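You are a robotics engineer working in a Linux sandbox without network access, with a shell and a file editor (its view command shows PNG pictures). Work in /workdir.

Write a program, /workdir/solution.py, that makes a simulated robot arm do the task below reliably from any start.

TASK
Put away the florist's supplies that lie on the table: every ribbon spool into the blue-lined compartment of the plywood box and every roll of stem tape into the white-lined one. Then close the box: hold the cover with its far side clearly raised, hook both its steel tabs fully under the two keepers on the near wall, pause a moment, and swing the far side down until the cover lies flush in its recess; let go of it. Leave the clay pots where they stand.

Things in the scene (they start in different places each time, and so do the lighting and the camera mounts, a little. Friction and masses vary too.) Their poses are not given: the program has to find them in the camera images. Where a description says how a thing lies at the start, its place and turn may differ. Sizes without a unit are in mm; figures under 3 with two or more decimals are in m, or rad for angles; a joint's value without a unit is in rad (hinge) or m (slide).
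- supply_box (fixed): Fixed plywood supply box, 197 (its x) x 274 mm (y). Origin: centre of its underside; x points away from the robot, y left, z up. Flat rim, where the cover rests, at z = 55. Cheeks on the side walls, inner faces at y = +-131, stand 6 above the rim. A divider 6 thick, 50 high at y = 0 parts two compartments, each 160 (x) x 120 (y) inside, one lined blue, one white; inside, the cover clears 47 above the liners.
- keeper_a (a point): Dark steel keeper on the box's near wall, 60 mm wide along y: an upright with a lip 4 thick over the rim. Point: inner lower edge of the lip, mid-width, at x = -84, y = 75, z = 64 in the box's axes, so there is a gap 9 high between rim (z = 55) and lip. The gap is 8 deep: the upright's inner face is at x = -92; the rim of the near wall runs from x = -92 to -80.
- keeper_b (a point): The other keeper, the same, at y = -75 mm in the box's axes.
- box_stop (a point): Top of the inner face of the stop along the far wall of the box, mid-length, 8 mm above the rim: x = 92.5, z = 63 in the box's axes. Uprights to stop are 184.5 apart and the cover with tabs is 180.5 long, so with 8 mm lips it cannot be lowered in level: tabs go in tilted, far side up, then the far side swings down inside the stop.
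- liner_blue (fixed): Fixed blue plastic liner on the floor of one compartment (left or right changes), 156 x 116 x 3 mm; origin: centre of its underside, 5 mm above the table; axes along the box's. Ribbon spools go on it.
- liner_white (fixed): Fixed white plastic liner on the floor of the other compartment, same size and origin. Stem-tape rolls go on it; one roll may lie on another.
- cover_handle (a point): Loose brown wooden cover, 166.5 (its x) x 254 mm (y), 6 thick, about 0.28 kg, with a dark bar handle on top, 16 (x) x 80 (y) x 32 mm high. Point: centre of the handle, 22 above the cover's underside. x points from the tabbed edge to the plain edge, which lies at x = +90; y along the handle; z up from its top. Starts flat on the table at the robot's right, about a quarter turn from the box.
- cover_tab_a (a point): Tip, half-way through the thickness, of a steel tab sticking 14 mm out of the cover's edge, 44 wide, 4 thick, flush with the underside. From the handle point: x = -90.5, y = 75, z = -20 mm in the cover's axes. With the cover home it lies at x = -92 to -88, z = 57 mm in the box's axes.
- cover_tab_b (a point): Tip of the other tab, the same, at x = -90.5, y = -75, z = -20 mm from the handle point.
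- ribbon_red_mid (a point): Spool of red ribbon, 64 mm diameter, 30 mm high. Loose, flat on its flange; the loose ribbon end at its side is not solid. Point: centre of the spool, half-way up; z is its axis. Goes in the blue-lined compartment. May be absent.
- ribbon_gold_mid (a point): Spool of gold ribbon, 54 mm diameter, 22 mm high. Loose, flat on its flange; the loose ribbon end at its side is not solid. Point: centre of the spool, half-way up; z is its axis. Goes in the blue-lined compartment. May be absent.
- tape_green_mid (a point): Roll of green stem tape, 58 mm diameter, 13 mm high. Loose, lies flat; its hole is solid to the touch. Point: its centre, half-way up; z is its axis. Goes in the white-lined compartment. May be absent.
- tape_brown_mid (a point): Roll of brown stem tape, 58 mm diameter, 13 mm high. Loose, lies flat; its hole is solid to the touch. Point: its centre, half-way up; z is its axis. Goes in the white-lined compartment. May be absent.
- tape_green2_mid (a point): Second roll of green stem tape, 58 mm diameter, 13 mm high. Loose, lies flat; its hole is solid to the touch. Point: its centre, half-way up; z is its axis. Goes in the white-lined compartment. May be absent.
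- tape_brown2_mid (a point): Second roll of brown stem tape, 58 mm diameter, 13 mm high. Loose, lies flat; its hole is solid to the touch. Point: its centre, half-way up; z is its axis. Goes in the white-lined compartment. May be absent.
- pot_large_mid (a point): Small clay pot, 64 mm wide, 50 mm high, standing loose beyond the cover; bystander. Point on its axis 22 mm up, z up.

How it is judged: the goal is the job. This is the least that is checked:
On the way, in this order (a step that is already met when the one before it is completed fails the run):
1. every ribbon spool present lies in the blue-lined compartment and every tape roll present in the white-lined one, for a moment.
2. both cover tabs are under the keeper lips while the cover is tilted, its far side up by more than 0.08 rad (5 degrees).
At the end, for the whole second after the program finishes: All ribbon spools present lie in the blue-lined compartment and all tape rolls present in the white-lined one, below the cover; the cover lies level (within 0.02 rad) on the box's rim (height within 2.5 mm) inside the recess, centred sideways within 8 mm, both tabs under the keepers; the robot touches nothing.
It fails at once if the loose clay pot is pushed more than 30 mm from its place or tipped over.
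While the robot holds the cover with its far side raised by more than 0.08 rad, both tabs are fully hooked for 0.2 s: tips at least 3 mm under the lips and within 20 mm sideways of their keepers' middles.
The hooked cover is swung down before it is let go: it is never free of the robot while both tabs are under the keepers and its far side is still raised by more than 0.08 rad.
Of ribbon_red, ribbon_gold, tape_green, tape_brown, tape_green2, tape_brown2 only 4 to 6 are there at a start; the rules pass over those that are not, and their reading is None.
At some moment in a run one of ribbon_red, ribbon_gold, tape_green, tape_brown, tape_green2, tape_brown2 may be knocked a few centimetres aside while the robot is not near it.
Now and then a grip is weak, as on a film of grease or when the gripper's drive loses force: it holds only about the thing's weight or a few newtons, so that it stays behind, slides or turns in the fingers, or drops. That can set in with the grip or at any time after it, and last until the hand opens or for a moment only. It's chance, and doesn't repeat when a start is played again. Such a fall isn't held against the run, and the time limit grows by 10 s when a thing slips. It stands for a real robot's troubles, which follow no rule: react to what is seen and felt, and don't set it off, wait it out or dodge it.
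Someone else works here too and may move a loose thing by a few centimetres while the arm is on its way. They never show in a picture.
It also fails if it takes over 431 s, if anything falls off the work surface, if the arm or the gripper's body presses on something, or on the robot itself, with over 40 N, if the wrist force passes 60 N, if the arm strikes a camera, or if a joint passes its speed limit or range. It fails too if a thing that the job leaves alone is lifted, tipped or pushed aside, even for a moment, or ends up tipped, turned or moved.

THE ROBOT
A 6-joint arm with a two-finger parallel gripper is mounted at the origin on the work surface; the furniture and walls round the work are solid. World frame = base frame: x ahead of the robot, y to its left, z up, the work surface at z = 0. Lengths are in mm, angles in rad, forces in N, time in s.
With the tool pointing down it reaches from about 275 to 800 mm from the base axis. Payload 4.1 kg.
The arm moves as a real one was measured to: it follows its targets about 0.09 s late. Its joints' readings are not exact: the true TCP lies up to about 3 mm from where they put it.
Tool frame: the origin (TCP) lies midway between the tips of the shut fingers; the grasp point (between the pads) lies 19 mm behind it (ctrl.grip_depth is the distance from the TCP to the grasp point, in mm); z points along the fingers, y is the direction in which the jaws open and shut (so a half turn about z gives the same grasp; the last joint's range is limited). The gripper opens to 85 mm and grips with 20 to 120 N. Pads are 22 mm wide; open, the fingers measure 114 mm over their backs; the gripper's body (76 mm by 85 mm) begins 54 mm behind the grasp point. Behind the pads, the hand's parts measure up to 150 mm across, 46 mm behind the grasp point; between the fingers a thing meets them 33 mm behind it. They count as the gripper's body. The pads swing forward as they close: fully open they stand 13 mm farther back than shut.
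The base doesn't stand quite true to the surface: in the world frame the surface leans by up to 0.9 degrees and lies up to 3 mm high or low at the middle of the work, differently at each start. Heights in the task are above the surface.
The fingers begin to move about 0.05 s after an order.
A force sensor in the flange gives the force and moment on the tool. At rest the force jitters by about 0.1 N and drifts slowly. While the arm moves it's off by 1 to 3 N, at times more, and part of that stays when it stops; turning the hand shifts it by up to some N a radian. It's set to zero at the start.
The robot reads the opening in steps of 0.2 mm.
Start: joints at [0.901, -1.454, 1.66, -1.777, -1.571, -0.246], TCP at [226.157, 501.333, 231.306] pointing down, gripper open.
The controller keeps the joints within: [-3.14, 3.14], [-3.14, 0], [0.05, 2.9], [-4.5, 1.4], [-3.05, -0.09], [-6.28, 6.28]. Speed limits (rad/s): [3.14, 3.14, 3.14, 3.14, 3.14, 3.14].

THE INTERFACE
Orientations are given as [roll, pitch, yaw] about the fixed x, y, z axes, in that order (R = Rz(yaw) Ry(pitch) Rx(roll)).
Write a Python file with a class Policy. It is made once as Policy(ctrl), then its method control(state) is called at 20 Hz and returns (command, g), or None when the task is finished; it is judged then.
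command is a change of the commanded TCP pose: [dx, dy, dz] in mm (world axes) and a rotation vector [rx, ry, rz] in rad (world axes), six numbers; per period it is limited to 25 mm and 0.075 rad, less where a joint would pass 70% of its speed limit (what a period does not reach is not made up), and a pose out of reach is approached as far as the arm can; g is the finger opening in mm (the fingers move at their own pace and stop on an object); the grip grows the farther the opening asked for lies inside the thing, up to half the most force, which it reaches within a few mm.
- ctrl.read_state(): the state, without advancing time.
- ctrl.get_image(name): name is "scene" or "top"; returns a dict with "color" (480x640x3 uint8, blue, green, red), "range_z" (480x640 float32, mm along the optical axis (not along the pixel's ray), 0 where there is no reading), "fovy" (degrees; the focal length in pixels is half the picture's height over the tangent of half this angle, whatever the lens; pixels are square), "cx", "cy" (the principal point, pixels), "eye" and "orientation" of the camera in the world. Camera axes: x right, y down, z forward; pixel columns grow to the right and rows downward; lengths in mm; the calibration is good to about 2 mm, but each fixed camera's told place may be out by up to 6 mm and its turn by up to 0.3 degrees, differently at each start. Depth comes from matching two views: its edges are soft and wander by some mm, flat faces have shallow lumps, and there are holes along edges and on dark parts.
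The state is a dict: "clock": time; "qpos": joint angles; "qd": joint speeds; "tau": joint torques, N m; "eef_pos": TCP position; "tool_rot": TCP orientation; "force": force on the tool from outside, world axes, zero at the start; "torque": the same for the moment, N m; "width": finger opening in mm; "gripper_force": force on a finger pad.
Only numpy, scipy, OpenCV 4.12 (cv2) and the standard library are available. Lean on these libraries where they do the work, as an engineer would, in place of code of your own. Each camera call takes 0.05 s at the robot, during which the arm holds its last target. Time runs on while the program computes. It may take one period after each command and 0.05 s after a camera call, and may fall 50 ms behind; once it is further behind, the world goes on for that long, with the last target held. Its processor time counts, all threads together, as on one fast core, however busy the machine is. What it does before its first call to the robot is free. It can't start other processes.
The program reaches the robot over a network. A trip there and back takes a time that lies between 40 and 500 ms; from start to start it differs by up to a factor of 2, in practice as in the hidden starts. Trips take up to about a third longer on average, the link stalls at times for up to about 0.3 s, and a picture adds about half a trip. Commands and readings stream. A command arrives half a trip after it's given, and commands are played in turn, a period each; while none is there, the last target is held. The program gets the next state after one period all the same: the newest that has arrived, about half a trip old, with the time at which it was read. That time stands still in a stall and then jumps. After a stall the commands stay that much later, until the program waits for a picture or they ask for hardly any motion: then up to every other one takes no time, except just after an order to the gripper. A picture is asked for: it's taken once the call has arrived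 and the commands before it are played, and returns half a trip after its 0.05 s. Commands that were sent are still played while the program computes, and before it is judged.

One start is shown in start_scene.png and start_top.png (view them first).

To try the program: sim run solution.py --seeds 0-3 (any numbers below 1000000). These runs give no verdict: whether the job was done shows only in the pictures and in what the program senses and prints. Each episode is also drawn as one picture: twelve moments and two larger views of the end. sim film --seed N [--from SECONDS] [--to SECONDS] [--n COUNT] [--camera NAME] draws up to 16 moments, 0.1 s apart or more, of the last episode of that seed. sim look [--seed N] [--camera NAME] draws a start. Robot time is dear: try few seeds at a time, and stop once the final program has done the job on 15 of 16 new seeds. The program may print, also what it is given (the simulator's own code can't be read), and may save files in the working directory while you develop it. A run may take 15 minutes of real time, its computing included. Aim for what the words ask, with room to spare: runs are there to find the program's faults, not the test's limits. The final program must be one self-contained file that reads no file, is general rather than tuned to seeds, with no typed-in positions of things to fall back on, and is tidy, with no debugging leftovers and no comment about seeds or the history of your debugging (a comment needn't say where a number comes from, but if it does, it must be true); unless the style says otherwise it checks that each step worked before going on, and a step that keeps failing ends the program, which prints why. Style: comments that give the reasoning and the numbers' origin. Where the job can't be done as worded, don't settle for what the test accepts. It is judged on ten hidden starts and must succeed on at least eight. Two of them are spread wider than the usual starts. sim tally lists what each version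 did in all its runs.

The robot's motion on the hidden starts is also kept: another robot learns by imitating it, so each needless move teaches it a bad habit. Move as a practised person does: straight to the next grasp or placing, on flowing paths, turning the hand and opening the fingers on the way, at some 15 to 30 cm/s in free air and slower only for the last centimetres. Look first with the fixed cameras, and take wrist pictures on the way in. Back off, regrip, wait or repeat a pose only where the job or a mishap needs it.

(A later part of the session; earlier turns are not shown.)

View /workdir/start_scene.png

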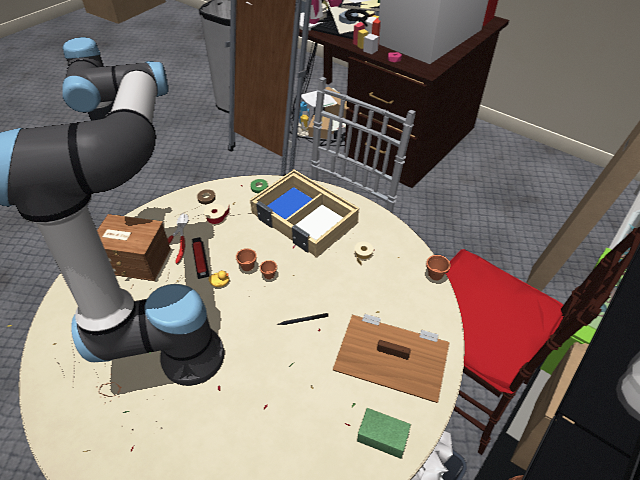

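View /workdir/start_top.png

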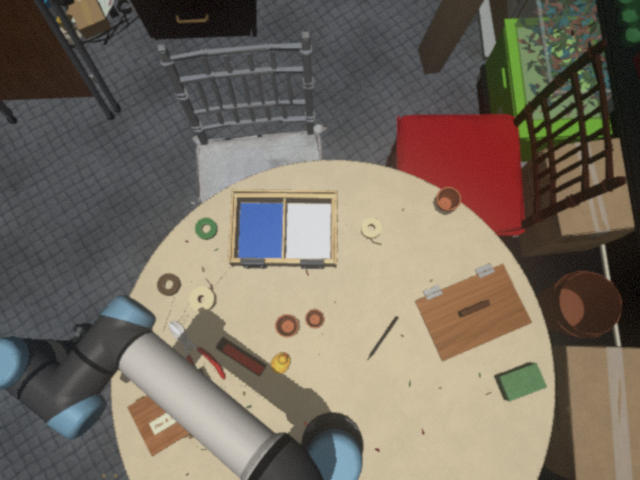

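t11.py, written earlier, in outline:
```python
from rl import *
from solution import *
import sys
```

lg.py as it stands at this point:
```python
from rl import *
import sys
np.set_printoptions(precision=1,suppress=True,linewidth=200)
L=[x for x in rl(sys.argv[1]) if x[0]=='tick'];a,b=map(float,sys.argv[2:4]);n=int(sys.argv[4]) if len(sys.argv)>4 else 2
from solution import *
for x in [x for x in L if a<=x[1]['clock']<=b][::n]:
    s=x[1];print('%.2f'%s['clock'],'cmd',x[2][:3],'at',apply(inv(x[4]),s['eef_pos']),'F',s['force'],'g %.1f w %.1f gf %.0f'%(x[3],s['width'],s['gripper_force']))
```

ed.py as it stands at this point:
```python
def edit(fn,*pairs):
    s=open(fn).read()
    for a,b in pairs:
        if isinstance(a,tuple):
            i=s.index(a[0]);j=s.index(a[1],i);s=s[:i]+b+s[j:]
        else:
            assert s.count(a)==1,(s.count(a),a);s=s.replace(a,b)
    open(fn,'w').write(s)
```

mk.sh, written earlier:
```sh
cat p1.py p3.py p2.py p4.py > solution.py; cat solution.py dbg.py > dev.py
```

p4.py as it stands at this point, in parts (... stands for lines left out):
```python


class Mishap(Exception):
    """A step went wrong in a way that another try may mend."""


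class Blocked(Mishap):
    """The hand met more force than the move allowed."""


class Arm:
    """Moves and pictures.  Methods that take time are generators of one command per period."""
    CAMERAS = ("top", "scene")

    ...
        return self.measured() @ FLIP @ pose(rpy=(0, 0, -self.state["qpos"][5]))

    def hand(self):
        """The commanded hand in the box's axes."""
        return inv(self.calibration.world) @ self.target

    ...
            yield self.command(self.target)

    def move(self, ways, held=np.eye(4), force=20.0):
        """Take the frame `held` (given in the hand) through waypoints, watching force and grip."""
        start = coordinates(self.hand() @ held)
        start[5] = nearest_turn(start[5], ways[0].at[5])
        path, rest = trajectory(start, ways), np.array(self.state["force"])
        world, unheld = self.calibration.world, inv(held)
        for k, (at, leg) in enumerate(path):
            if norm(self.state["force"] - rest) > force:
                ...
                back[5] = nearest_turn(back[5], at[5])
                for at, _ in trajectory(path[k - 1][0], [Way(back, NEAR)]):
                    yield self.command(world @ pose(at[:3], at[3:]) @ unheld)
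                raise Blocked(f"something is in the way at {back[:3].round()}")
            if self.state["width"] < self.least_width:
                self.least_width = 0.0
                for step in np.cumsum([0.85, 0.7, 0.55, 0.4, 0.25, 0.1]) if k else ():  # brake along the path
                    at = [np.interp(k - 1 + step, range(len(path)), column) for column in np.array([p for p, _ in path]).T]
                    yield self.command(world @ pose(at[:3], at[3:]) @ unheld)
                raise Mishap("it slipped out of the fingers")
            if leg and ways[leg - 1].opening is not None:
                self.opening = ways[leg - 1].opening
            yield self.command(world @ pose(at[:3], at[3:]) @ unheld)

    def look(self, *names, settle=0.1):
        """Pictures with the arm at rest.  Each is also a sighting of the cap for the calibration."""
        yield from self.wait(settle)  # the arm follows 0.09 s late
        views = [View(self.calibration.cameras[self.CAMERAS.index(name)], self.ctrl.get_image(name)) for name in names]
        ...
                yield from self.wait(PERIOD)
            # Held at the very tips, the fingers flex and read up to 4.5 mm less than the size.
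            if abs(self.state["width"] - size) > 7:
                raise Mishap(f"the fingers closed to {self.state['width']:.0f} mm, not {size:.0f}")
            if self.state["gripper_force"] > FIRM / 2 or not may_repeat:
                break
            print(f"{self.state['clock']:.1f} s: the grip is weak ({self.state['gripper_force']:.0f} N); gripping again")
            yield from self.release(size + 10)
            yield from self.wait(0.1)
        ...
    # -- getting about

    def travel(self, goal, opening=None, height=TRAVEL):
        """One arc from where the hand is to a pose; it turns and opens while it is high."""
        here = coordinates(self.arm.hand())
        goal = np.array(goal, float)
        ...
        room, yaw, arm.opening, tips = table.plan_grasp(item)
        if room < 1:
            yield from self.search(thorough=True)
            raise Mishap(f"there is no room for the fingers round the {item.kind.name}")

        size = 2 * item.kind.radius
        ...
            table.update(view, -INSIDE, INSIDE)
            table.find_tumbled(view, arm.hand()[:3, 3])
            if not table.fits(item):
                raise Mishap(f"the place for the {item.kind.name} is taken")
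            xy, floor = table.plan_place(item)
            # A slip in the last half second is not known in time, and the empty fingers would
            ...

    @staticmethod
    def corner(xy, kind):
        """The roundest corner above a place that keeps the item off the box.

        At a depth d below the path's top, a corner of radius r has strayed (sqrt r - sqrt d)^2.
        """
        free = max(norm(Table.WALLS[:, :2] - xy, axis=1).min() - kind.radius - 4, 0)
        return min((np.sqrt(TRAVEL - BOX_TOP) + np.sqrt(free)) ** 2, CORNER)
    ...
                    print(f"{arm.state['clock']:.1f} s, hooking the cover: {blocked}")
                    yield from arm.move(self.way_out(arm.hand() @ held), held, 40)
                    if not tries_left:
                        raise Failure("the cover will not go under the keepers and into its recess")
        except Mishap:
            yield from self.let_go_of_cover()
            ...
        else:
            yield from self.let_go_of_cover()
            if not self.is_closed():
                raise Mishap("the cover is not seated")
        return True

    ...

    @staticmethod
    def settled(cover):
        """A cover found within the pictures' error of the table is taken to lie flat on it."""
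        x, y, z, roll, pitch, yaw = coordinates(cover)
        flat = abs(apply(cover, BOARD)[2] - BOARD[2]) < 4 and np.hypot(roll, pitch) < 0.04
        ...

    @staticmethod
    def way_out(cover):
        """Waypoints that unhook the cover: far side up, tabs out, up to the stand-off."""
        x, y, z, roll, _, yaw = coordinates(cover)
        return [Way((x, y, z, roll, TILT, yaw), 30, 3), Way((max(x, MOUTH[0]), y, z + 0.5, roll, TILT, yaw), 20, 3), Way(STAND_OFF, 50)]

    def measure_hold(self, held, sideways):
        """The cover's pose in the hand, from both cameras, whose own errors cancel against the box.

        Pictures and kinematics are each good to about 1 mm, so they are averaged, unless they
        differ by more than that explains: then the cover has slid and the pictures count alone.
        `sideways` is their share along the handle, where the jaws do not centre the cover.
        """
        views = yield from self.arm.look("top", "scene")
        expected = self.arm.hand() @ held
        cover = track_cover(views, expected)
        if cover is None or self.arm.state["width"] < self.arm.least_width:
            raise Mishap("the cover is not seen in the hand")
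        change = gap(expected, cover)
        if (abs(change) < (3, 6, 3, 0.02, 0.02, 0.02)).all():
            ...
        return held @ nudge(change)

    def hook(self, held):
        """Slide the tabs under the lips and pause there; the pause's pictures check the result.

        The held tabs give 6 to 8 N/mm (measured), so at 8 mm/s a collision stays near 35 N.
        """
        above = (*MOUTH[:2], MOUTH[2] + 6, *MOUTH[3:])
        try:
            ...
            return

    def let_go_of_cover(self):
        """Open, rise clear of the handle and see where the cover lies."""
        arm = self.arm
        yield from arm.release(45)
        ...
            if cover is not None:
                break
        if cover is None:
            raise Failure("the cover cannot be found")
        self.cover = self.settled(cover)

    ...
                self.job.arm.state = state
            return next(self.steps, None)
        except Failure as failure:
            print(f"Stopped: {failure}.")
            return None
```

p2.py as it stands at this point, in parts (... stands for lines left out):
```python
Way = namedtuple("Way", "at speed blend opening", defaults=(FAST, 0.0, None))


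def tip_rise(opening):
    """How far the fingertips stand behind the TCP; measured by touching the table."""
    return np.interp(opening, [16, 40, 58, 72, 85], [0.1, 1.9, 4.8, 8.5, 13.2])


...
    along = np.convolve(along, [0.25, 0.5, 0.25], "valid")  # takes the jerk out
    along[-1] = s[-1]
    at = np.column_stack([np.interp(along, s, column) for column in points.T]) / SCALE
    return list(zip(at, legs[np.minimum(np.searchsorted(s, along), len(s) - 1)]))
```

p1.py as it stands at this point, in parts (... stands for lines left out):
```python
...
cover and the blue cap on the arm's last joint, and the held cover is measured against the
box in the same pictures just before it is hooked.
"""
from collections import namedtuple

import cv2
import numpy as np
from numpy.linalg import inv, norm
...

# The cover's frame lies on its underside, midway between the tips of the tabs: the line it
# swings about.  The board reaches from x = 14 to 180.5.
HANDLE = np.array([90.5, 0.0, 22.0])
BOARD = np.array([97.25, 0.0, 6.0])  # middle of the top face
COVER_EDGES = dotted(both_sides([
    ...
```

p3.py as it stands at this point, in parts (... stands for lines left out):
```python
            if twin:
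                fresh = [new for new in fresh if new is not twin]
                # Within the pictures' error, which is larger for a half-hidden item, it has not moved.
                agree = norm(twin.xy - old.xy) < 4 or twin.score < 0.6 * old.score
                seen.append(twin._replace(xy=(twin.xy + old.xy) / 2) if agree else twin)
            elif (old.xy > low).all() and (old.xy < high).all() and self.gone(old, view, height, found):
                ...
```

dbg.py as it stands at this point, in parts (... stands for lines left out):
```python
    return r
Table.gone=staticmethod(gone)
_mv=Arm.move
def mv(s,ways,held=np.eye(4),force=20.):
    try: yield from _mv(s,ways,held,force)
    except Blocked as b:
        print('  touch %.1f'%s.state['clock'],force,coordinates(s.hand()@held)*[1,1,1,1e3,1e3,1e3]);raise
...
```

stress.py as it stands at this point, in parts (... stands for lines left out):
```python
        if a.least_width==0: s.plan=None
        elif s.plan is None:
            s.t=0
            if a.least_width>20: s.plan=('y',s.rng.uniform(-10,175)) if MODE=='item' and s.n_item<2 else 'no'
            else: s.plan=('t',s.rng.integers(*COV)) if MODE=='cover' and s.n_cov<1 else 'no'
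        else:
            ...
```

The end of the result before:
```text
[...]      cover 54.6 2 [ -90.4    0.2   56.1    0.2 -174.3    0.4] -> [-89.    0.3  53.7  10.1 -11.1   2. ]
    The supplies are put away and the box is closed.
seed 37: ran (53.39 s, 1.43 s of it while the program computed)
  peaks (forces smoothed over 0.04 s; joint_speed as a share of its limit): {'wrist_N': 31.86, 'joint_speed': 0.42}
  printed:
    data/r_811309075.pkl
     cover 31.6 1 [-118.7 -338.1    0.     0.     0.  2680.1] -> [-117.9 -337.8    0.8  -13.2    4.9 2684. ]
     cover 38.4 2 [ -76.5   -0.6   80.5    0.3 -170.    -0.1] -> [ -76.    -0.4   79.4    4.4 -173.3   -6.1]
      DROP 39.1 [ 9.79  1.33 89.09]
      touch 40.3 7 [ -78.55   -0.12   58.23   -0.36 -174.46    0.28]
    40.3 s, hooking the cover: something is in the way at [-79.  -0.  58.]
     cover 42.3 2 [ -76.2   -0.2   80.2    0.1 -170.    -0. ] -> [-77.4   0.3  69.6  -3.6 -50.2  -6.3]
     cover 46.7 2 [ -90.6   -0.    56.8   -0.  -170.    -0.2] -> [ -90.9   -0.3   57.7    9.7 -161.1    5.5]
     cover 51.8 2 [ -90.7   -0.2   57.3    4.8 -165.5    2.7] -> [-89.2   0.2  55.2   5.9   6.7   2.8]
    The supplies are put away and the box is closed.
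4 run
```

```bash
cd /workdir; cat > t16.py <<'E'
from t11 import *
cal,V,L=replay('data/r_685829831.pkl')
tiles=[]
for t,n,v in V[:3]:
    c=v.camera.project(np.r_[-150,453,20.]).round();h=v.cloud()[...,2].copy()
    col=cv2.applyColorMap(np.clip(np.nan_to_num(h+8)/50*255,0,255).astype(np.uint8),cv2.COLORMAP_TURBO).astype(np.float32)
    tiles+=[cv2.resize(cv2.getRectSubPix(a,(61,61),tuple(c)),None,fx=5,fy=5,interpolation=cv2.INTER_NEAREST) for a in(v.colour,col)]
    print(n,rings(v,h,RED,0,np.array([-230,370]),np.array([-70,530])))
cv2.imwrite('a.png',np.hstack(tiles).clip(0,255).astype(np.uint8))
E
python3 t16.py; python3 lg.py data/r_811407123.pkl 17.5 20.5 3
```

View /workdir/a.png

```text
scene [Item(kind=Kind(name='red spool', radius=32.0, height=30.0, hole=9.5, bite=10.0, spool=True), xy=array([-167.9,  450.6]), floor=0, top=30.0, score=np.float32(0.46981713), lean=array([0., 0.]))]
top []
scene [Item(kind=Kind(name='red spool', radius=32.0, height=30.0, hole=9.5, bite=10.0, spool=True), xy=array([-149.2,  455.1]), floor=0, top=30.0, score=np.float32(0.2818864), lean=array([0., 0.]))]
18.02 cmd [-176.5  278.2   73.6] at [-177.   278.1   74.9] F [-2.3  0.8  0.2] g 80.0 w 80.1 gf 0
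18.18 cmd [-176.   278.3   58.6] at [-177.   278.1   74.9] F [-2.4  0.9 -0. ] g 80.0 w 80.1 gf 0
18.32 cmd [-176.   278.3   29.5] at [-177.   278.1   74.9] F [-2.3  0.9  0.3] g 80.0 w 80.1 gf 0
18.48 cmd [-176.   278.3    9.9] at [-176.2  278.3   71.1] F [-1.9  1.   1.1] g 80.0 w 80.1 gf 0
18.62 cmd [-176.   278.3    0.7] at [-175.6  278.5   54.5] F [-2.9  1.3  0.3] g 80.0 w 80.1 gf 0
18.75 cmd [-176.   278.3    0.2] at [-175.8  278.4   35.3] F [-2.3  0.1  1.1] g 48.0 w 80.1 gf 0
18.92 cmd [-176.   278.3    0.2] at [-176.1  278.3   12.1] F [-1.6  0.1 -0.2] g 48.0 w 80.1 gf 0
19.60 cmd [-176.   278.3    4.7] at [-175.9  278.4    0.3] F [-2.5  0.1 -0.8] g 48.0 w 56.8 gf 8
19.76 cmd [-176.   278.3   25.7] at [-176.   278.3    0.2] F [-2.5  0.3 -0.4] g 48.0 w 57.1 gf 3
19.88 cmd [-173.2  275.5   62.2] at [-176.   278.3    0.3] F [-2.3  0.7 -1.1] g 48.0 w 57.1 gf 3
20.06 cmd [-157.   259.2   88.7] at [-176.2  278.3    8.1] F [-2.1  0.3 -2. ] g 48.0 w 52.5 gf 0
20.20 cmd [-137.9  239.9   95. ] at [-176.1  278.2   30.7] F [-2.6  0.8 -0.4] g 48.0 w 47.9 gf 0
20.35 cmd [-130.6  232.4   95.2] at [-170.8  273.6   66.5] F [-2.6  1.9 -0.1] g 48.0 w 47.9 gf 0
20.50 cmd [-130.6  232.4   95.2] at [-155.8  258.6   88.7] F [-3.1  1.5  1. ] g 66.0 w 47.9 gf 0
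```

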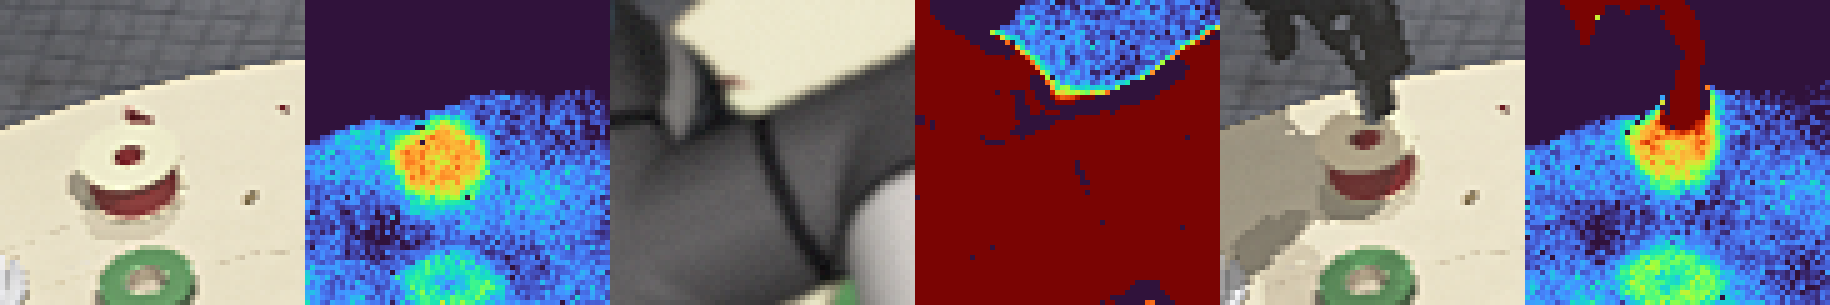

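```bash
cd /workdir; cat > p4.py <<'E'


class Mishap(Exception):
    """A step went wrong in a way that another try may mend."""


class Blocked(Mishap):
    """The hand met more force than the move allowed."""


class Arm:
    """Moves and pictures.  Methods that take time are generators of one command per period."""
    CAMERAS = ("top", "scene")

    def __init__(self, ctrl):
        self.ctrl = ctrl
        images = [ctrl.get_image(name) for name in self.CAMERAS]
        self.first_views = [View(Camera(image), image) for image in images]
        self.calibration = Calibration(self.first_views)
        self.state = ctrl.read_state()
        self.target = self.measured()  # the commanded hand, in the robot's axes
        self.opening = 85.0
        self.least_width = 0.0  # fingers that close past this have lost what they held
        self.calibrate(self.first_views[1:])  # at the start the cap is outside the top picture

    def measured(self):
        return pose(self.state["eef_pos"], self.state["tool_rot"]) @ FLIP

    def hand(self):
        """The commanded hand in the box's axes."""
        return inv(self.calibration.world) @ self.target

    def report(self, text):
        print(f"{self.state['clock']:.1f} s: {text}")

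    def calibrate(self, views):
        link = self.measured() @ FLIP @ pose(rpy=(0, 0, -self.state["qpos"][5]))  # the cap does not turn with the tool
        if sum(self.calibration.sight_cap(view, link) for view in views):
            self.calibration.solve()

    def command(self, target):
        turn = Rotation.from_matrix(target[:3, :3] @ self.target[:3, :3].T).as_rotvec()
        change = np.r_[target[:3, 3] - self.target[:3, 3], turn]
        self.target = target
        return change, self.opening

    def wait(self, seconds):
        for _ in range(round(seconds / PERIOD)):
            yield self.command(self.target)

    def move(self, ways, held=np.eye(4), touch=None):
        """Take the frame `held` (given in the hand) through waypoints, watching force and grip.

        `touch` is the change of force that ends a slow move.  Other moves stop at 30 N, well
        above the sensor's drift and the 15 N with which closing fingers press on the table.
        """
        world, unheld = self.calibration.world, inv(held)
        start = coordinates(self.hand() @ held)
        start[5] = nearest_turn(start[5], ways[0].at[5])
        path, legs = trajectory(start, ways)
        rest, limit = (np.array(self.state["force"]), touch) if touch else (np.zeros(3), 30.0)

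        def go(at):
            return self.command(world @ pose(at[:3], at[3:]) @ unheld)

        for k, leg in enumerate(legs):
            if k and norm(self.state["force"] - rest) > limit:
                # The commands run ahead of the readings: take back what was sent since the touch.
                back = coordinates(inv(world) @ self.measured() @ held)
                back[5] = nearest_turn(back[5], path[k, 5])
                yield from map(go, trajectory(path[k - 1], [Way(back, NEAR)])[0])
                raise Blocked(f"something is in the way at {back[:3].round()}")
            if k and self.state["width"] < self.least_width:
                for step in k - 1 + np.cumsum([0.8, 0.6, 0.4, 0.2]):  # brake along the path
                    yield go([np.interp(step, range(len(path)), column) for column in path.T])
                raise Mishap("it slipped out of the fingers")
            if leg and ways[leg - 1].opening is not None:
                self.opening = ways[leg - 1].opening
            yield go(path[k])

    def look(self, *names, settle=0.1):
        """Pictures with the arm at rest.  Each is also a sighting of the cap for the calibration."""
        yield from self.wait(settle)  # the arm follows 0.09 s late
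        views = [View(self.calibration.cameras[self.CAMERAS.index(name)], self.ctrl.get_image(name)) for name in names]
        self.state = self.ctrl.read_state()
        if norm(self.measured()[:3, 3] - self.target[:3, 3]) < 0.7:  # else the reading is not of that moment
            self.calibrate(views)
        return views

    def grip(self, size):
        """Close on a thing of this size.  Returns a top picture, taken while the fingers settle."""
        for may_repeat in (True, False):
            closing = 0.1 + (self.opening - size) / 170  # the fingers were timed at 170 mm/s
            self.opening = size - 10  # far enough inside for the full 60 N, and for a loss to show
            view, = yield from self.look("top", settle=closing)
            for _ in range(20):  # after a stall of the link the reading may still be an old one
                if self.state["gripper_force"] > 1 or self.state["width"] < size - 9:
                    break
                yield from self.wait(PERIOD)
            # Gripping with their very tips, the fingers flex and read up to 5 mm less than the size.
            if abs(self.state["width"] - size) > 7:
                raise Mishap(f"the fingers closed to {self.state['width']:.0f} mm, not {size:.0f}")
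            if self.state["gripper_force"] > 30 or not may_repeat:
                break
            self.report(f"the grip is weak ({self.state['gripper_force']:.0f} N); gripping again")
            yield from self.release(size + 10)
        self.least_width = size - 8
        return view

    def release(self, opening):
        self.least_width, self.opening = 0.0, opening
        yield from self.wait(0.15)


# ------------------------------------------------------------------------------------ job

TRAVEL = 95.0  # height of the TCP or of a carried item on the way: 27 above the keepers
CORNER = 60.0  # radius of the arcs between rising, crossing and sinking
HOVER = 65.0   # this far above an item, the near finger is out of the scene camera's view of it

# Poses of the cover.  At 0.17 rad its far side is up by 30 mm; the tabs then pass between the
# wall's edge and the lip's at z = 55 to 60, and fit at the back of the keepers at 55 to 58.7.
TILT = -0.17
STAND_OFF = (-76.0, 0, 80.0, 0, TILT, 0)  # 8 mm before the lips, 20 above the cheeks
MOUTH = (-78.0, 0, 57.6, 0, TILT, 0)
HOOKED = (-90.7, 0, 56.8, 0, TILT, 0)     # the uprights are at x = -92
LEVEL = (-90.5, 0, 56.5, 0, 0, 0)         # the far edge passes the stop with 2.5 mm to spare
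PRESSED = (-90.5, 0, 53.8, 0, 0, 0)       # below the rim by about the heights' error


class Job:
    def __init__(self, ctrl):
        self.arm = Arm(ctrl)
        self.table = Table(self.arm.calibration, self.arm.first_views)
        self.cover = self.arm.calibration.cover
        self.first_grasp = True
        self.looked_again = False  # the last look was a thorough one, with the arm out of the way
        self.was_hooked = False

    def run(self):
        # Seven steps do it when all goes well; the rest are for slips and things that get moved.
        mishap = "the supplies do not stay in their places"
        for _ in range(20):
            to_do = self.table.to_do()
            try:
                if to_do:
                    yield from self.put_away(self.choose(to_do))
                else:
                    yield from self.close_box()
                    self.arm.report("the supplies are put away and the box is closed")
                    return
            except Mishap as latest:
                mishap = latest
                self.arm.report(f"{'putting away' if to_do else 'closing the box'}: {mishap}")
        raise Failure(f"too many tries; at the last, {mishap}")

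    # -- getting about and looking

    def travel(self, goal, opening=None):
        """One arc from where the hand is to a pose; it turns and opens while it is high."""
        here = coordinates(self.arm.hand())
        if norm(goal[:2] - here[:2]) > 40 or abs(goal[5] - here[5]) > 0.3:
            ways = [Way(lifted(here, TRAVEL), FAST, CORNER, opening), Way(lifted(goal, TRAVEL), FAST, CORNER)]
        else:
            ways = [Way(lifted(here, goal[2]), FAST, 20, opening)]
        yield from self.arm.move(ways + [Way(goal)])
        if opening is not None:
            self.arm.opening = opening

    def step_aside(self, xy):
        """Take the arm out of the cameras' view of a place: 0.6 rad round the base, to the right."""
        world = self.arm.calibration.world
        x, y, _ = apply(world, (*xy, 0))
        bearing = np.arctan2(y, x) - 0.6
        aside = apply(inv(world), (500 * np.cos(bearing), 500 * np.sin(bearing), 0))
        yield from self.travel(np.r_[aside[:2], 140, 0, 0, coordinates(self.arm.hand())[5]])

    def survey(self, view):
        self.table.update(view, self.table.low, self.table.high)

    def survey_from_top(self, view):
        self.survey(view)
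        self.table.find_tumbled(view, self.arm.hand()[:3, 3])
        # What is now neither on the table nor sticking out of the box lies under its fellows.
        self.table.missing.clear()

    def look_again(self, xy):
        yield from self.step_aside(xy)
        self.survey_from_top(*(yield from self.arm.look("top")))
        self.looked_again = True

    def find_lost(self):
        """Mostly it has stayed behind, where the scene camera sees it without the arm moving away."""
        here = coordinates(self.arm.hand())
        if here[2] < TRAVEL - 20:
            yield from self.travel(lifted(here, TRAVEL))
        self.survey(*(yield from self.arm.look("scene")))
        if self.table.missing:
            yield from self.look_again((0, min(here[1], -60)))

    # -- spools and rolls

    def choose(self, items):
        """The top of a pile, else the nearest item with room for the fingers; that frees its neighbours."""
        hand = self.arm.hand()[:2, 3]
        return min(items, key=lambda item: (-item.floor, -min(self.table.plan_grasp(item)[0], 6), norm(item.xy - hand)))

    def put_away(self, item):
        arm, table = self.arm, self.table
        item, yaw, tips = yield from self.approach(item)
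        size = 2 * item.kind.radius
        z = tips - tip_rise(size)  # the tips come forward as they close

        def over(xy, height, turn=0):
            return np.r_[xy, height, 0, 0, turn]

        try:
            yield from arm.move([Way(over(item.xy, arm.hand()[2, 3], yaw), FAST, 15),
                                 Way(over(item.xy, item.top, yaw)), Way(over(item.xy, z, yaw), NEAR)])
            view = yield from arm.grip(size)
            table.take(item)
            table.update(view, -INSIDE, INSIDE)
            table.find_tumbled(view, arm.hand()[:3, 3])
            if not table.fits(item):
                raise Mishap(f"the place for the {item.kind.name} is taken")
            xy, floor = table.plan_place(item)
            # A slip in the last half second is not known in time, and the empty fingers would come
            # down hard on the fallen item.  So they stop just above where its top would then be,
            # which lets it go 9 to 11 mm above its floor.
            down = z + floor + max(item.kind.height - tips, -item.floor) + 0.7
            high = TRAVEL + max(z - item.floor, 0)
            yield from arm.move([Way(over(item.xy, high, yaw), FAST, self.corner(item.xy, item.kind)),
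                                 Way(over(xy, high), FAST, self.corner(xy, item.kind)),
                                 Way(over(xy, down + 25)), Way(over(xy, down), NEAR)])
        except Mishap:
            table.take(item)
            table.missing.append(item.kind)
            yield from arm.release(size + 8)
            yield from self.find_lost()
            raise
        table.items.append(Item(item.kind, xy, floor, floor + item.kind.height))  # the next top picture checks it
        yield from arm.release(size + 7)

    def approach(self, item):
        """Go above an item and look once more, as things get moved.  Returns it, the yaw and the tips' height."""
        arm, table = self.arm, self.table
        _, yaw, opening, _ = table.plan_grasp(item)
        yield from self.travel(np.r_[item.xy, item.top + HOVER, 0, 0, yaw], opening)
        # The first time the top camera must see the cap too, or the table's height is too uncertain.
        views = yield from arm.look(*(("top", "scene") if self.first_grasp else ("scene",)))
        sure, self.looked_again, self.first_grasp = self.looked_again, False, False
        if not in_box(item.xy) and not item.lean.any():  # the scene camera sees little of the box's floor
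            seen = [other for other in table.update(views[-1], item.xy - 80, item.xy + 80)
                    if other.kind is item.kind and not in_box(other.xy)]
            if seen:
                item = min(seen, key=lambda other: norm(other.xy - item.xy))
            elif not (sure and any(other is item for other in table.items)):
                yield from self.look_again(item.xy)
                raise Mishap(f"the {item.kind.name} is not seen under the hand")
        room, yaw, arm.opening, tips = table.plan_grasp(item)
        if room < 1:
            why = f"there is no room for the fingers round the {item.kind.name}"
            if sure:
                raise Failure(why)
            yield from self.look_again(item.xy)
            raise Mishap(why)
        return item, yaw, tips

    @staticmethod
    def corner(xy, kind):
        """The roundest corner above a place that keeps the item off the box.

        At a depth d below the path's top, a corner of radius r has strayed (sqrt r - sqrt d)^2.
        """
        free = max(norm(Table.WALLS[:, :2] - xy, axis=1).min() - kind.radius - 4, 0)
        return min((np.sqrt(TRAVEL - BOX_TOP) + np.sqrt(free)) ** 2, CORNER)

    # -- the cover

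    def close_box(self):
        arm = self.arm
        held = yield from self.grasp_cover()
        try:
            yield from self.carry_cover(held)
            for tries_left in (3, 2, 1, 0):
                try:
                    held = yield from self.measure_hold(held, sideways=1.0)
                    held = yield from self.hook(held)
                    yield from self.swing_down(held)
                    break
                except Blocked as blocked:
                    arm.report(f"fitting the cover: {blocked}")
                    yield from arm.move(self.way_out(arm.hand() @ held), held)
                    if not tries_left:
                        raise Failure("the cover will not go under the keepers and into its recess")
        except Mishap:
            yield from self.let_go_of_cover()
            if not (self.was_hooked and self.is_closed()):  # it may have slipped straight into place
                raise
        else:
            yield from self.let_go_of_cover()
            if not self.is_closed():
                raise Mishap("the cover is not seated")

    def grasp_cover(self):
        """Take the handle, after a last look at it and at the supplies.  Returns the cover's pose in the hand."""
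        arm = self.arm
        # The jaws close along the cover's x, whichever way round is the smaller turn.  The tips
        # stay 7 mm above the board, so the pads hold the top 25 mm of the handle.
        turn = coordinates(self.cover)[5] - coordinates(arm.hand())[5]
        grasp = pose((HANDLE[0], 0, 13), (0, 0, -np.copysign(np.pi / 2, turn)))

        def above(height):
            return coordinates(self.cover @ grasp @ pose((0, 0, height)))

        yield from self.travel(above(65), 50)
        try:
            cover = track_cover((yield from arm.look("scene")), self.cover)
            if cover is None:
                raise Mishap("the cover is not seen under the hand")
            if norm(gap(self.cover, cover) * SCALE) > 8:  # else the earlier sight, with two cameras, is the better
                self.cover = self.settled(cover)
            yield from arm.move([Way(above(60), FAST, 15), Way(above(25)), Way(above(0), NEAR)])
            view = yield from arm.grip(HANDLE_WIDTH)
        except Mishap:
            yield from self.let_go_of_cover()
            raise
        if self.cover[2, 3] < 20:  # it lies on the table, so the box is open to view
            self.survey_from_top(view)
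            if self.table.to_do():
                yield from arm.release(50)
                raise Mishap("not all supplies are in their places yet")
        return inv(grasp)

    def carry_cover(self, held):
        """Bring the cover before the keepers, turning and tilting it on the way."""
        x, y, z, _, _, yaw = coordinates(self.cover)
        if x < -81 and abs(y) < 30 and 50 < z < 62 and abs(yaw) < 0.3:  # fallen with its tabs under the lips
            yield from self.arm.move(self.way_out(self.cover), held)
            return
        # The path is the handle's, so the cover turns about its middle, 90 mm above the table.
        a, b = (coordinates(T @ pose(HANDLE)) for T in (self.cover, pose(STAND_OFF[:3], STAND_OFF[3:])))
        high = max(a[2] + 45, b[2] + 12)
        ways = [Way(lifted(a, high), FAST, 55), Way(lifted(b, high), FAST, 40), Way(b)]
        yield from self.arm.move(ways, held @ pose(HANDLE))

    @staticmethod
    def settled(cover):
        """A cover found within the pictures' error of the table is taken to lie flat on it."""
        x, y, _, roll, pitch, yaw = coordinates(cover)
        flat = abs(apply(cover, BOARD)[2] - BOARD[2]) < 4 and np.hypot(roll, pitch) < 0.04
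        return pose((x, y, 0), (0, 0, yaw)) if flat else cover

    @staticmethod
    def way_out(cover):
        """Waypoints that unhook the cover: far side up, tabs out, up to the stand-off."""
        x, y, z, roll, _, yaw = coordinates(cover)
        return [Way((x, y, z + 0.5, roll, TILT, yaw), 30, 3), Way((max(x, MOUTH[0]), y, z + 1, roll, TILT, yaw), 20, 3),
                Way(STAND_OFF, 50)]

    def measure_hold(self, held, sideways):
        """The cover's pose in the hand, from both cameras, whose own errors cancel against the box.

        Pictures and kinematics are each good to about 1 mm, so they are averaged, unless they
        differ by more than that explains: then the cover has slid and the pictures count alone.
        `sideways` is their share along the handle, where the jaws do not centre the cover.
        """
        views = yield from self.arm.look("top", "scene")
        expected = self.arm.hand() @ held
        cover = track_cover(views, expected)
        if cover is None or self.arm.state["width"] < self.arm.least_width:
            raise Mishap("the cover is not seen in the hand")
        change = gap(expected, cover)
        if (abs(change) < (3, 6, 3, 0.02, 0.025, 0.02)).all():
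            change *= (0.5, sideways, 0.5, 0.5, 0.5, 0.5)
        self.cover = expected @ nudge(change)
        return held @ nudge(change)

    def hook(self, held):
        """Slide the tabs under the lips and pause there; the pause's pictures check the result.

        Held tabs give way at 6 to 8 N/mm (measured), so at 8 mm/s a collision stays under 40 N.
        """
        ways = [Way(STAND_OFF, 50, 10), Way(lifted(MOUTH, MOUTH[2] + 6), 50), Way(MOUTH, 12, 2), Way(HOOKED, 8)]
        try:
            yield from self.arm.move(ways, held, touch=7)
        except Blocked:
            if (self.arm.hand() @ held)[0, 3] > -88.5:  # else it has met the uprights: fully home
                raise
        held = yield from self.measure_hold(held, sideways=0.5)
        x, _, z, _, pitch, yaw = coordinates(self.cover)
        if x + 75 * abs(yaw) > -88 or z > 60.5 or pitch > -0.11:
            raise Blocked(f"the tabs are not hooked: x = {x:.1f}, z = {z:.1f}, tilt {-pitch:.2f}")
        self.was_hooked = True
        return held

    def swing_down(self, held):
        """Turn the cover about its tabs until level, then set it on the rim.

        Only the last third of the swing can meet the stop or a cheek, so that part is slow.
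        Flat on the rim the cover gives way at only 17 N/mm (measured), hence 3 mm/s at the end.
        """
        yield from self.arm.move([Way((*LEVEL[:4], TILT / 3, 0), 40), Way(LEVEL, 16)], held, touch=14)
        with suppress(Blocked):  # the rim takes the weight
            yield from self.arm.move([Way(PRESSED, 3)], held, touch=3.5)

    def let_go_of_cover(self):
        """Open, rise clear of the handle and see where the cover lies."""
        arm = self.arm
        yield from arm.release(45)
        yield from arm.move([Way(coordinates(arm.hand() @ pose((0, 0, 50))))])
        cover = track_cover((yield from arm.look("top", "scene")), self.cover)
        for place in (arm.hand()[:2, 3], (0, 600)):  # the second takes the arm to the box's left
            if cover is None:
                yield from self.step_aside(place)
                cover = find_cover((yield from arm.look("top", "scene")))
        if cover is None:
            raise Failure("the cover cannot be found")
        self.cover = self.settled(cover)

    def is_closed(self):
        """On a cheek it would lie 3 mm high and 0.024 rad aslant, on the stop 4 mm and 0.044 rad."""
        x, y, _, roll, pitch, yaw = coordinates(self.cover)
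        lift = apply(self.cover, BOARD)[2] - BOARD[2] - RIM
        return x < -85.5 and abs(y) < 7 and abs(yaw) < 0.06 and abs(lift) < 2.5 and abs(roll) < 0.017 and abs(pitch) < 0.032


class Policy:
    def __init__(self, ctrl):
        self.ctrl = ctrl
        self.job = self.steps = None

    def control(self, state):
        try:
            if self.job is None:
                self.job = Job(self.ctrl)
                self.steps = self.job.run()
            else:
                self.job.arm.state = state
            return next(self.steps, None)
        except Failure as failure:
            print(f"Stopped: {failure}.")
            return None
E
python3 - <<'E'
from ed import edit
edit('p2.py',("        return []\n","        return np.empty((0, 6)), []\n"),
("return list(zip(at, legs[np.minimum(np.searchsorted(s, along), len(s) - 1)]))","return at, legs[np.minimum(np.searchsorted(s, along), len(s) - 1)]"),
("def tip_rise(",'''def lifted(at, height):
    """The same coordinates, at least this high."""
    return np.r_[at[:2], max(at[2], height), at[3:]]


def tip_rise('''),
("np.interp(opening, [16, 40, 58, 72, 85], [0.1, 1.9, 4.8, 8.5, 13.2])","np.interp(opening, [16, 58, 72, 85], [0.1, 4.8, 8.5, 13.2])"))
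edit('p1.py',("from collections import namedtuple\n","from collections import namedtuple\nfrom contextlib import suppress\n"),
("HANDLE = np.array([90.5, 0.0, 22.0])","HANDLE, HANDLE_WIDTH = np.array([90.5, 0.0, 22.0]), 16.0"))
edit('p3.py',("norm(twin.xy - old.xy) < 4 or","norm(twin.xy - old.xy) < 6 or"))
edit('dbg.py',("force=20.):","touch=None):"),("held,force)","held,touch)"),("'],force,","'],touch,"))
edit('stress.py',("least_width>20","least_width>20"))
E
rm data/r_*; sh mk.sh; sim run dev.py --seeds 40-47 | grep -v -e drawn -e printed
```

```bash
cd /workdir; cat p1.py p3.py | sed -n '60,760p' | awk 'length>130{print "LONG " NR": "$0}' | head -20; sed -n '/^def board_depths/,/^# ---.* calibration/p' p1.py
```

```text
seed 40: ran (49.68 s, 1.24 s of it while the program computed)
  peaks (forces smoothed over 0.04 s; joint_speed as a share of its limit): {'wrist_N': 13.63, 'joint_speed': 0.39}; upsets: ['tape_brown knocked at 19.9 s']
    data/r_104172561.pkl
     upd 0.0 + t(49,-222,0|0.89) t(-260,246,0|0.88) t(12,197,0|0.85) g(-163,149,0|0.47) r(-89,256,0|0.46) -  []
     upd 22.8 + t(-13,-96,8|0.79) - t(-36,-65,8|0.84) []
     cover 34.1 1 [   -7.9  -308.4     0.      0.      0.  -2600.1] -> [   -6.5  -308.3    -1.2    -2.4     2.  -2595.3]
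     cover 40.2 2 [ -75.9   -0.    80.     0.2 -169.8   -0.2] -> [ -75.5    2.3   80.5   -2.7 -161.1   -6.9]
     cover 43.7 2 [ -90.7    0.    56.8    0.  -170.     0. ] -> [ -90.6   -0.3   55.8    2.6 -179.8    0.9]
     cover 48.2 2 [ -90.7   -0.1   56.3    1.3 -174.9    0.5] -> [-89.4  -0.   55.2  -3.7  -1.9   0.7]
    48.2 s: the supplies are put away and the box is closed
seed 41: ran (50.88 s, 1.44 s of it while the program computed)
  peaks (forces smoothed over 0.04 s; joint_speed as a share of its limit): {'wrist_N': 13.02, 'joint_speed': 0.42}; upsets: ['ribbon_gold was moved 15 mm at 3.0 s']
    data/r_104097398.pkl
     upd 0.0 + t(-139,371,0|0.94) t(99,-199,0|0.85) t(-35,343,0|0.83) g(99,286,0|0.53) -  []
     upd 16.9 + g(97,269,0|0.48) - g(98,286,0|0.45) []
     upd 20.3 + g(82,202,0|0.66) -  []
    20.3 s: putting away: it slipped out of the fingers
     cover 35.1 1 [-151.6 -278.5    0.     0.     0.  3139.2] -> [ -152.2  -279.3     0.1    -2.7    -1.  -3140.8]
     cover 41.5 2 [ -76.     0.    80.     0.1 -170.     0. ] -> [ -77.3    1.7   80.2    4.1 -165.9   -2.6]
     cover 45.0 2 [ -90.7    0.    56.8   -0.  -170.    -0. ] -> [ -90.3    0.2   56.3    1.2 -169.6   -2.5]
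     cover 49.4 2 [ -90.5    0.1   56.6    0.6 -169.8   -1.2] -> [-89.1   0.5  55.   -0.4   2.2  -2.9]
    49.4 s: the supplies are put away and the box is closed
seed 42: ran (57.88 s, 1.4 s of it while the program computed)
  peaks (forces smoothed over 0.04 s; joint_speed as a share of its limit): {'wrist_N': 17.06, 'joint_speed': 0.4}; upsets: ['ribbon_gold knocked at 34.3 s']
    data/r_104041826.pkl
     upd 0.0 + t(-180,169,0|0.90) t(-16,293,0|0.89) t(55,-261,0|0.85) t(-107,383,0|0.81) r(-92,242,0|0.56) g(-18,194,0|0.49) -  []
     upd 18.4 + g(30,-67,8|0.74) - g(37,-63,8|0.00) []
     upd 36.3 + g(47,-96,8|0.74) - g(29,-66,8|0.65) []
     cover 41.6 1 [ -109.1  -317.6     0.      0.      0.  -2967.7] -> [ -106.9  -317.4    -0.     -0.4    10.1 -2967. ]
     cover 48.1 2 [ -76.    -0.    80.     0.1 -169.9   -0. ] -> [ -79.2   -1.9   76.9    2.  -176.7   -8.9]
     cover 51.9 2 [ -90.7   -0.    56.8    0.  -170.    -0. ] -> [ -90.6   -0.1   57.     2.9 -166.4    3.4]
     cover 56.4 2 [ -90.7   -0.1   56.9    1.5 -168.2    1.7] -> [-89.5   1.7  53.    4.2  -7.1  -6. ]
    56.4 s: the supplies are put away and the box is closed
seed 43: ran (59.33 s, 1.37 s of it while the program computed)
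  peaks (forces smoothed over 0.04 s; joint_speed as a share of its limit): {'wrist_N': 14.2, 'joint_speed': 0.42}; upsets: ['tape_green2 knocked at 32.9 s']
    data/r_104042864.pkl
     upd 0.0 + t(-82,453,0|0.87) t(-11,196,0|0.87) t(-150,327,0|0.86) t(86,-233,0|0.83) g(67,319,0|0.44) r(-59,359,0|0.39) -  []
     upd 20.0 + t(-45,61,8|0.60) - t(-37,63,8|0.00) []
     upd 38.5 + t(42,51,21|0.72) - t(36,62,21|0.83) []
     cover 43.9 1 [-129.6 -344.1    0.     0.     0.  2884.5] -> [-128.4 -343.7   -1.    -2.6   -0.5 2886.4]
     cover 50.0 2 [ -76.4   -0.3   80.3    0.3 -170.    -0.1] -> [ -77.2   -1.8   77.2    7.3 -168.1   -1.5]
     cover 53.5 2 [ -90.8    0.    56.8    0.  -169.9    0.1] -> [ -89.8    0.6   56.    -4.6 -167.5   -6. ]
     cover 57.8 2 [ -90.3    0.3   56.4   -2.3 -168.7   -2.9] -> [-88.1   1.5  53.2  -1.4 -12.1  -4.6]
    57.8 s: the supplies are put away and the box is closed
seed 44: ran (56.09 s, 1.41 s of it while the program computed)
  peaks (forces smoothed over 0.04 s; joint_speed as a share of its limit): {'wrist_N': 12.8, 'joint_speed': 0.29}; upsets: ['tape_brown knocked at 41.7 s']
    data/r_177026665.pkl
     upd 0.0 + t(-9,269,0|0.80) t(-5,-230,0|0.77) t(-137,380,0|0.76) r(-111,228,0|0.62) g(37,194,0|0.44) -  []
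     cover 38.4 1 [ -221.8  -395.1     0.      0.      0.  -3073.2] -> [ -222.3  -397.     -0.8     0.9     1.3 -3075.8]
     cover 45.6 2 [ -76.     0.    79.9    0.1 -169.9   -0. ] -> [ -75.8    4.    80.2    8.5 -168.7   -5.8]
     cover 49.6 2 [ -90.7    0.    56.7    0.  -169.9   -0. ] -> [ -90.7   -0.4   57.5   11.1 -165.8    1.9]
     cover 54.5 2 [ -90.7   -0.2   57.1    5.6 -167.9    0.9] -> [-90.3   0.9  54.6   1.8  -0.   -5. ]
    54.5 s: the supplies are put away and the box is closed
seed 45: ran (53.28 s, 1.21 s of it while the program computed)
  peaks (forces smoothed over 0.04 s; joint_speed as a share of its limit): {'wrist_N': 14.6, 'joint_speed': 0.38}
    data/r_187522543.pkl
     upd 0.0 + t(-60,322,0|0.87) t(-171,306,0|0.85) t(-92,218,0|0.84) t(-132,464,0|0.77) r(49,-204,0|0.51) -  []
     cover 37.3 1 [ -126.6  -276.1     0.      0.      0.  -3046.8] -> [ -127.6  -276.1    -1.5    -2.     -3.5 -3046.8]
     cover 43.8 2 [ -77.    -0.7   80.9    0.2 -170.     0.5] -> [ -77.9   -2.4   79.3  -11.6 -156.1   -3.7]
     cover 47.3 2 [ -90.7   -0.    56.8    0.  -170.     0. ] -> [ -90.2    0.3   55.1    0.9 -171.1   -3.3]
     cover 51.7 2 [ -90.5    0.1   55.9    0.5 -170.5   -1.7] -> [-90.4   0.5  55.1  -0.9  10.4  -1.1]
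    51.7 s: the supplies are put away and the box is closed
seed 46: ran (58.95 s, 1.43 s of it while the program computed)
  peaks (forces smoothed over 0.04 s; joint_speed as a share of its limit): {'wrist_N': 14.98, 'joint_speed': 0.4}
    data/r_192106738.pkl
     upd 0.0 + t(-237,241,0|0.90) t(-65,253,0|0.83) t(-33,-193,0|0.79) t(-150,337,0|0.74) g(-248,329,0|0.43) r(-131,185,0|0.41) -  []
     cover 42.7 1 [ -133.2  -328.9     0.      0.      0.  -3007. ] -> [ -132.6  -330.1    -0.4    -3.1     7.9 -3003.3]
     cover 49.3 2 [ -76.1   -0.    80.     0.  -170.    -0.2] -> [ -75.1    4.9   79.7    7.5 -170.8   -7.7]
     cover 53.0 2 [ -90.7    0.1   56.6    0.  -170.    -0.1] -> [ -90.    -0.4   56.4   -7.  -166.4   -4. ]
     cover 57.4 2 [ -90.4   -0.1   56.5   -3.5 -168.2   -2. ] -> [-88.2   1.1  52.1   0.7 -13.9  -6.4]
    57.4 s: the supplies are put away and the box is closed
seed 47: ran (48.83 s, 1.47 s of it while the program computed)
  peaks (forces smoothed over 0.04 s; joint_speed as a share of its limit): {'wrist_N': 16.02, 'joint_speed': 0.43}
    data/r_200162541.pkl
     upd 0.0 + t(-221,334,0|0.94) t(-29,245,0|0.84) g(165,-84,0|0.56) r(-91,397,0|0.49) -  []
     cover 31.6 1 [ -35.5 -354.     0.     0.     0.  2955.7] -> [ -34.1 -355.     0.2   -5.3   12.1 2956.6]
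     cover 38.5 2 [ -75.9    0.    79.9    0.1 -169.9   -0. ] -> [ -76.3    2.3   80.4    9.4 -165.6   -3.2]
     cover 42.4 2 [ -90.6    0.    56.7    0.  -169.9   -0. ] -> [ -90.4    0.2   56.2   -2.2 -173.6   -4.1]
     cover 47.3 2 [ -90.5    0.1   56.4   -1.1 -171.8   -2.1] -> [-89.5   0.3  55.2   1.7   2.1  -2.1]
    47.3 s: the supplies are put away and the box is closed
8 run
```

```text
LONG 625:             tilt = np.arcsin(min((top - floor) / np.hypot(2 * kind.radius, kind.height), 1)) - np.arctan2(kind.height, 2 * kind.radius)
def board_depths(view, T):
    """Measured points (in the cover's frame) of what lies close to the board's top face."""
    q = apply(inv(T), view.cloud()[::2, ::2][is_cover_brown(view.colour[::2, ::2])])
    dx, dy, dz = abs(q - BOARD).T
    # Depth is soft for some 12 mm at the board's edges and round the handle.
    return q[(dx < 72) & (dy < 115) & (dz < 20) & ((abs(q[:, 0] - HANDLE[0]) > 24) | (dy > 56))]


def board_outline(view, T):
    """How far outside the pose T the board's outline lies (pixels), and the Jacobian of that.

    Brightness would mislead: gaps, shadows and the box's edges lie close by.  But red less 1.15
    green is large on the board and near zero on plywood, lit or not.  Summing it across the edge
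    gives the board's extent, whatever the blur.  The side face, where seen, is about 0.3 as brown.
    """
    dots = apply(T, COVER_EDGES[:, 0])
    uv, normal, jacobian = edge_normals(view.camera, T, COVER_EDGES)
    seen = ~view.hidden(dots, 45) & ~behind_box(view.camera.pose[:3, 3], dots + (0, 0, 1))
    outward = np.sign(((uv - view.camera.project(apply(T, BOARD))) * normal).sum(1, keepdims=True))
    normal, jacobian = outward * normal, outward * jacobian
    side = np.maximum(((view.camera.project(dots - 6 * T[:3, 2]) - uv) * normal).sum(1), 0)
    across = side[:, None] / 2 + np.arange(-3, 3 + STEP / 2, STEP)
    colour = sample(view.colour, uv[:, None] + across[..., None] * normal[:, None])
    brown = colour[..., 2] - 1.15 * colour[..., 1]
    inside, outside = brown[:, :4].mean(1, keepdims=True), brown[:, -4:].mean(1, keepdims=True)
    share = np.clip((brown[:, 4:-4] - outside) / np.maximum(inside - outside, 1), 0, 1)
    offset = across[:, 4] + STEP * (share.sum(1) - 0.5) - 0.3 * side
    seen &= (inside - outside)[:, 0] > 12
    return offset[seen], jacobian[seen]


def track_cover(views, guess):
    """Pose of the cover, partly hidden or not, up to 60 mm and 0.4 rad from a guess.  None if not seen.

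    Depth gives its plane, the brown area its rough place in that plane, the edges the rest.
    """
    T = guess
    for _ in range(2):
        points = np.vstack([board_depths(view, T) for view in views])
        if len(points) < 150:
            return None
        T = T @ fit_plane(points, (12, 8, 5, 4)) @ pose((0, 0, -BOARD[2]))

    cell = 3.0
    x, y = np.meshgrid(*[np.arange(-75, 76) * cell] * 2, indexing="ij")
    grid = apply(T, np.dstack([x, y, 0 * x]) + BOARD)
    votes = np.zeros(x.shape, np.float32)  # +1 brown, -1 not brown, 0 hidden
    for view in views:
        brown = is_cover_brown(sample(view.colour, view.camera.project(grid)))
        votes += np.where(brown, 1, -1) * ~view.hidden(grid.reshape(-1, 3), 45).reshape(x.shape)
    outside = np.maximum(abs(x) - 83.25, abs(y) - 127)[20:-20, 20:-20]
    template = (np.clip(-outside / cell, -1, 1) * (abs(outside) < 25)).astype(np.float32)
    trials = []
    for yaw in np.linspace(-0.4, 0.4, 21):
        turned = cv2.warpAffine(template, cv2.getRotationMatrix2D((55, 55), np.degrees(yaw), 1), template.shape)
        _, match, _, (j, i) = cv2.minMaxLoc(cv2.matchTemplate(votes, turned, cv2.TM_CCORR))
        trials.append((match, (i - 20) * cell, (j - 20) * cell, yaw))
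    match, dx, dy, yaw = max(trials)
    if match < 0.25 * abs(template).sum():
        return None
    T = T @ pose(BOARD + (dx, dy, 0), (0, 0, yaw)) @ pose(-BOARD)

    depths = [apply(T, board_depths(view, T)) for view in views]
    for _ in range(4):
        A, b = [], []
        for view, points, own in zip(views, depths, np.eye(len(views))):
            offset, jacobian = board_outline(view, T)
            # Blur and glare move a whole outline in or out; that is one more unknown for each view.
            A.append(np.c_[jacobian, np.tile(own, (len(offset), 1))] / EDGE_ERROR)
            b.append(offset / EDGE_ERROR)
            A.append(np.r_[np.zeros(6), own][None] / 0.2)
            b.append([0])
            # Depth's lumps are about 1.5 mm high and far wider than a pixel, hence the low weight.
            x, y, z = apply(inv(T), points).T
            A.append(np.c_[0 * x, 0 * x, 0 * x + 1, y, -x, np.zeros((len(x), 1 + len(views)))] / 4)
            b.append((z - BOARD[2]) / 4)
        T = T @ nudge(robust_solve(np.vstack(A), np.concatenate(b))[:6])
    return T


def find_cover(views):
    """Pose of the cover, level or not, without a guess: the brown plane of its size.  None if not seen."""
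    for view in views:
        p = view.cloud()
        for board in blobs(is_cover_brown(view.colour) & (abs(p[..., 2] - 60) < 70), 1500):
            plane = fit_plane(p[board], (20, 10, 6, 5))
            q = apply(inv(plane), p[board])
            centre, size, yaw = fit_rectangle(q[abs(q[:, 2]) < 5])
            if (abs(size - (185, 270)) > 50).any():  # 166.5 x 254, perhaps with a brown neighbour
                continue
            cover = track_cover(views, plane @ pose((*centre, 0), (0, 0, yaw)) @ pose(-BOARD))
            if cover is not None:
                # The tabs' steel straps reach some 10 mm onto the board: that edge is the less brown.
                straps = np.stack(np.meshgrid([19, 22], [-85, -75, -65, 65, 75, 85], 6), -1).reshape(-1, 3)
                options = [cover, cover @ pose(BOARD, (0, 0, np.pi)) @ pose(-BOARD)]
                colours = [sample(view.colour, view.camera.project(apply(T, straps))[None])[0].mean(0) for T in options]
                return options[np.argmax([b / r for b, _, r in colours])]
    return None


# ---------------------------------------------------------------------------- calibration
```

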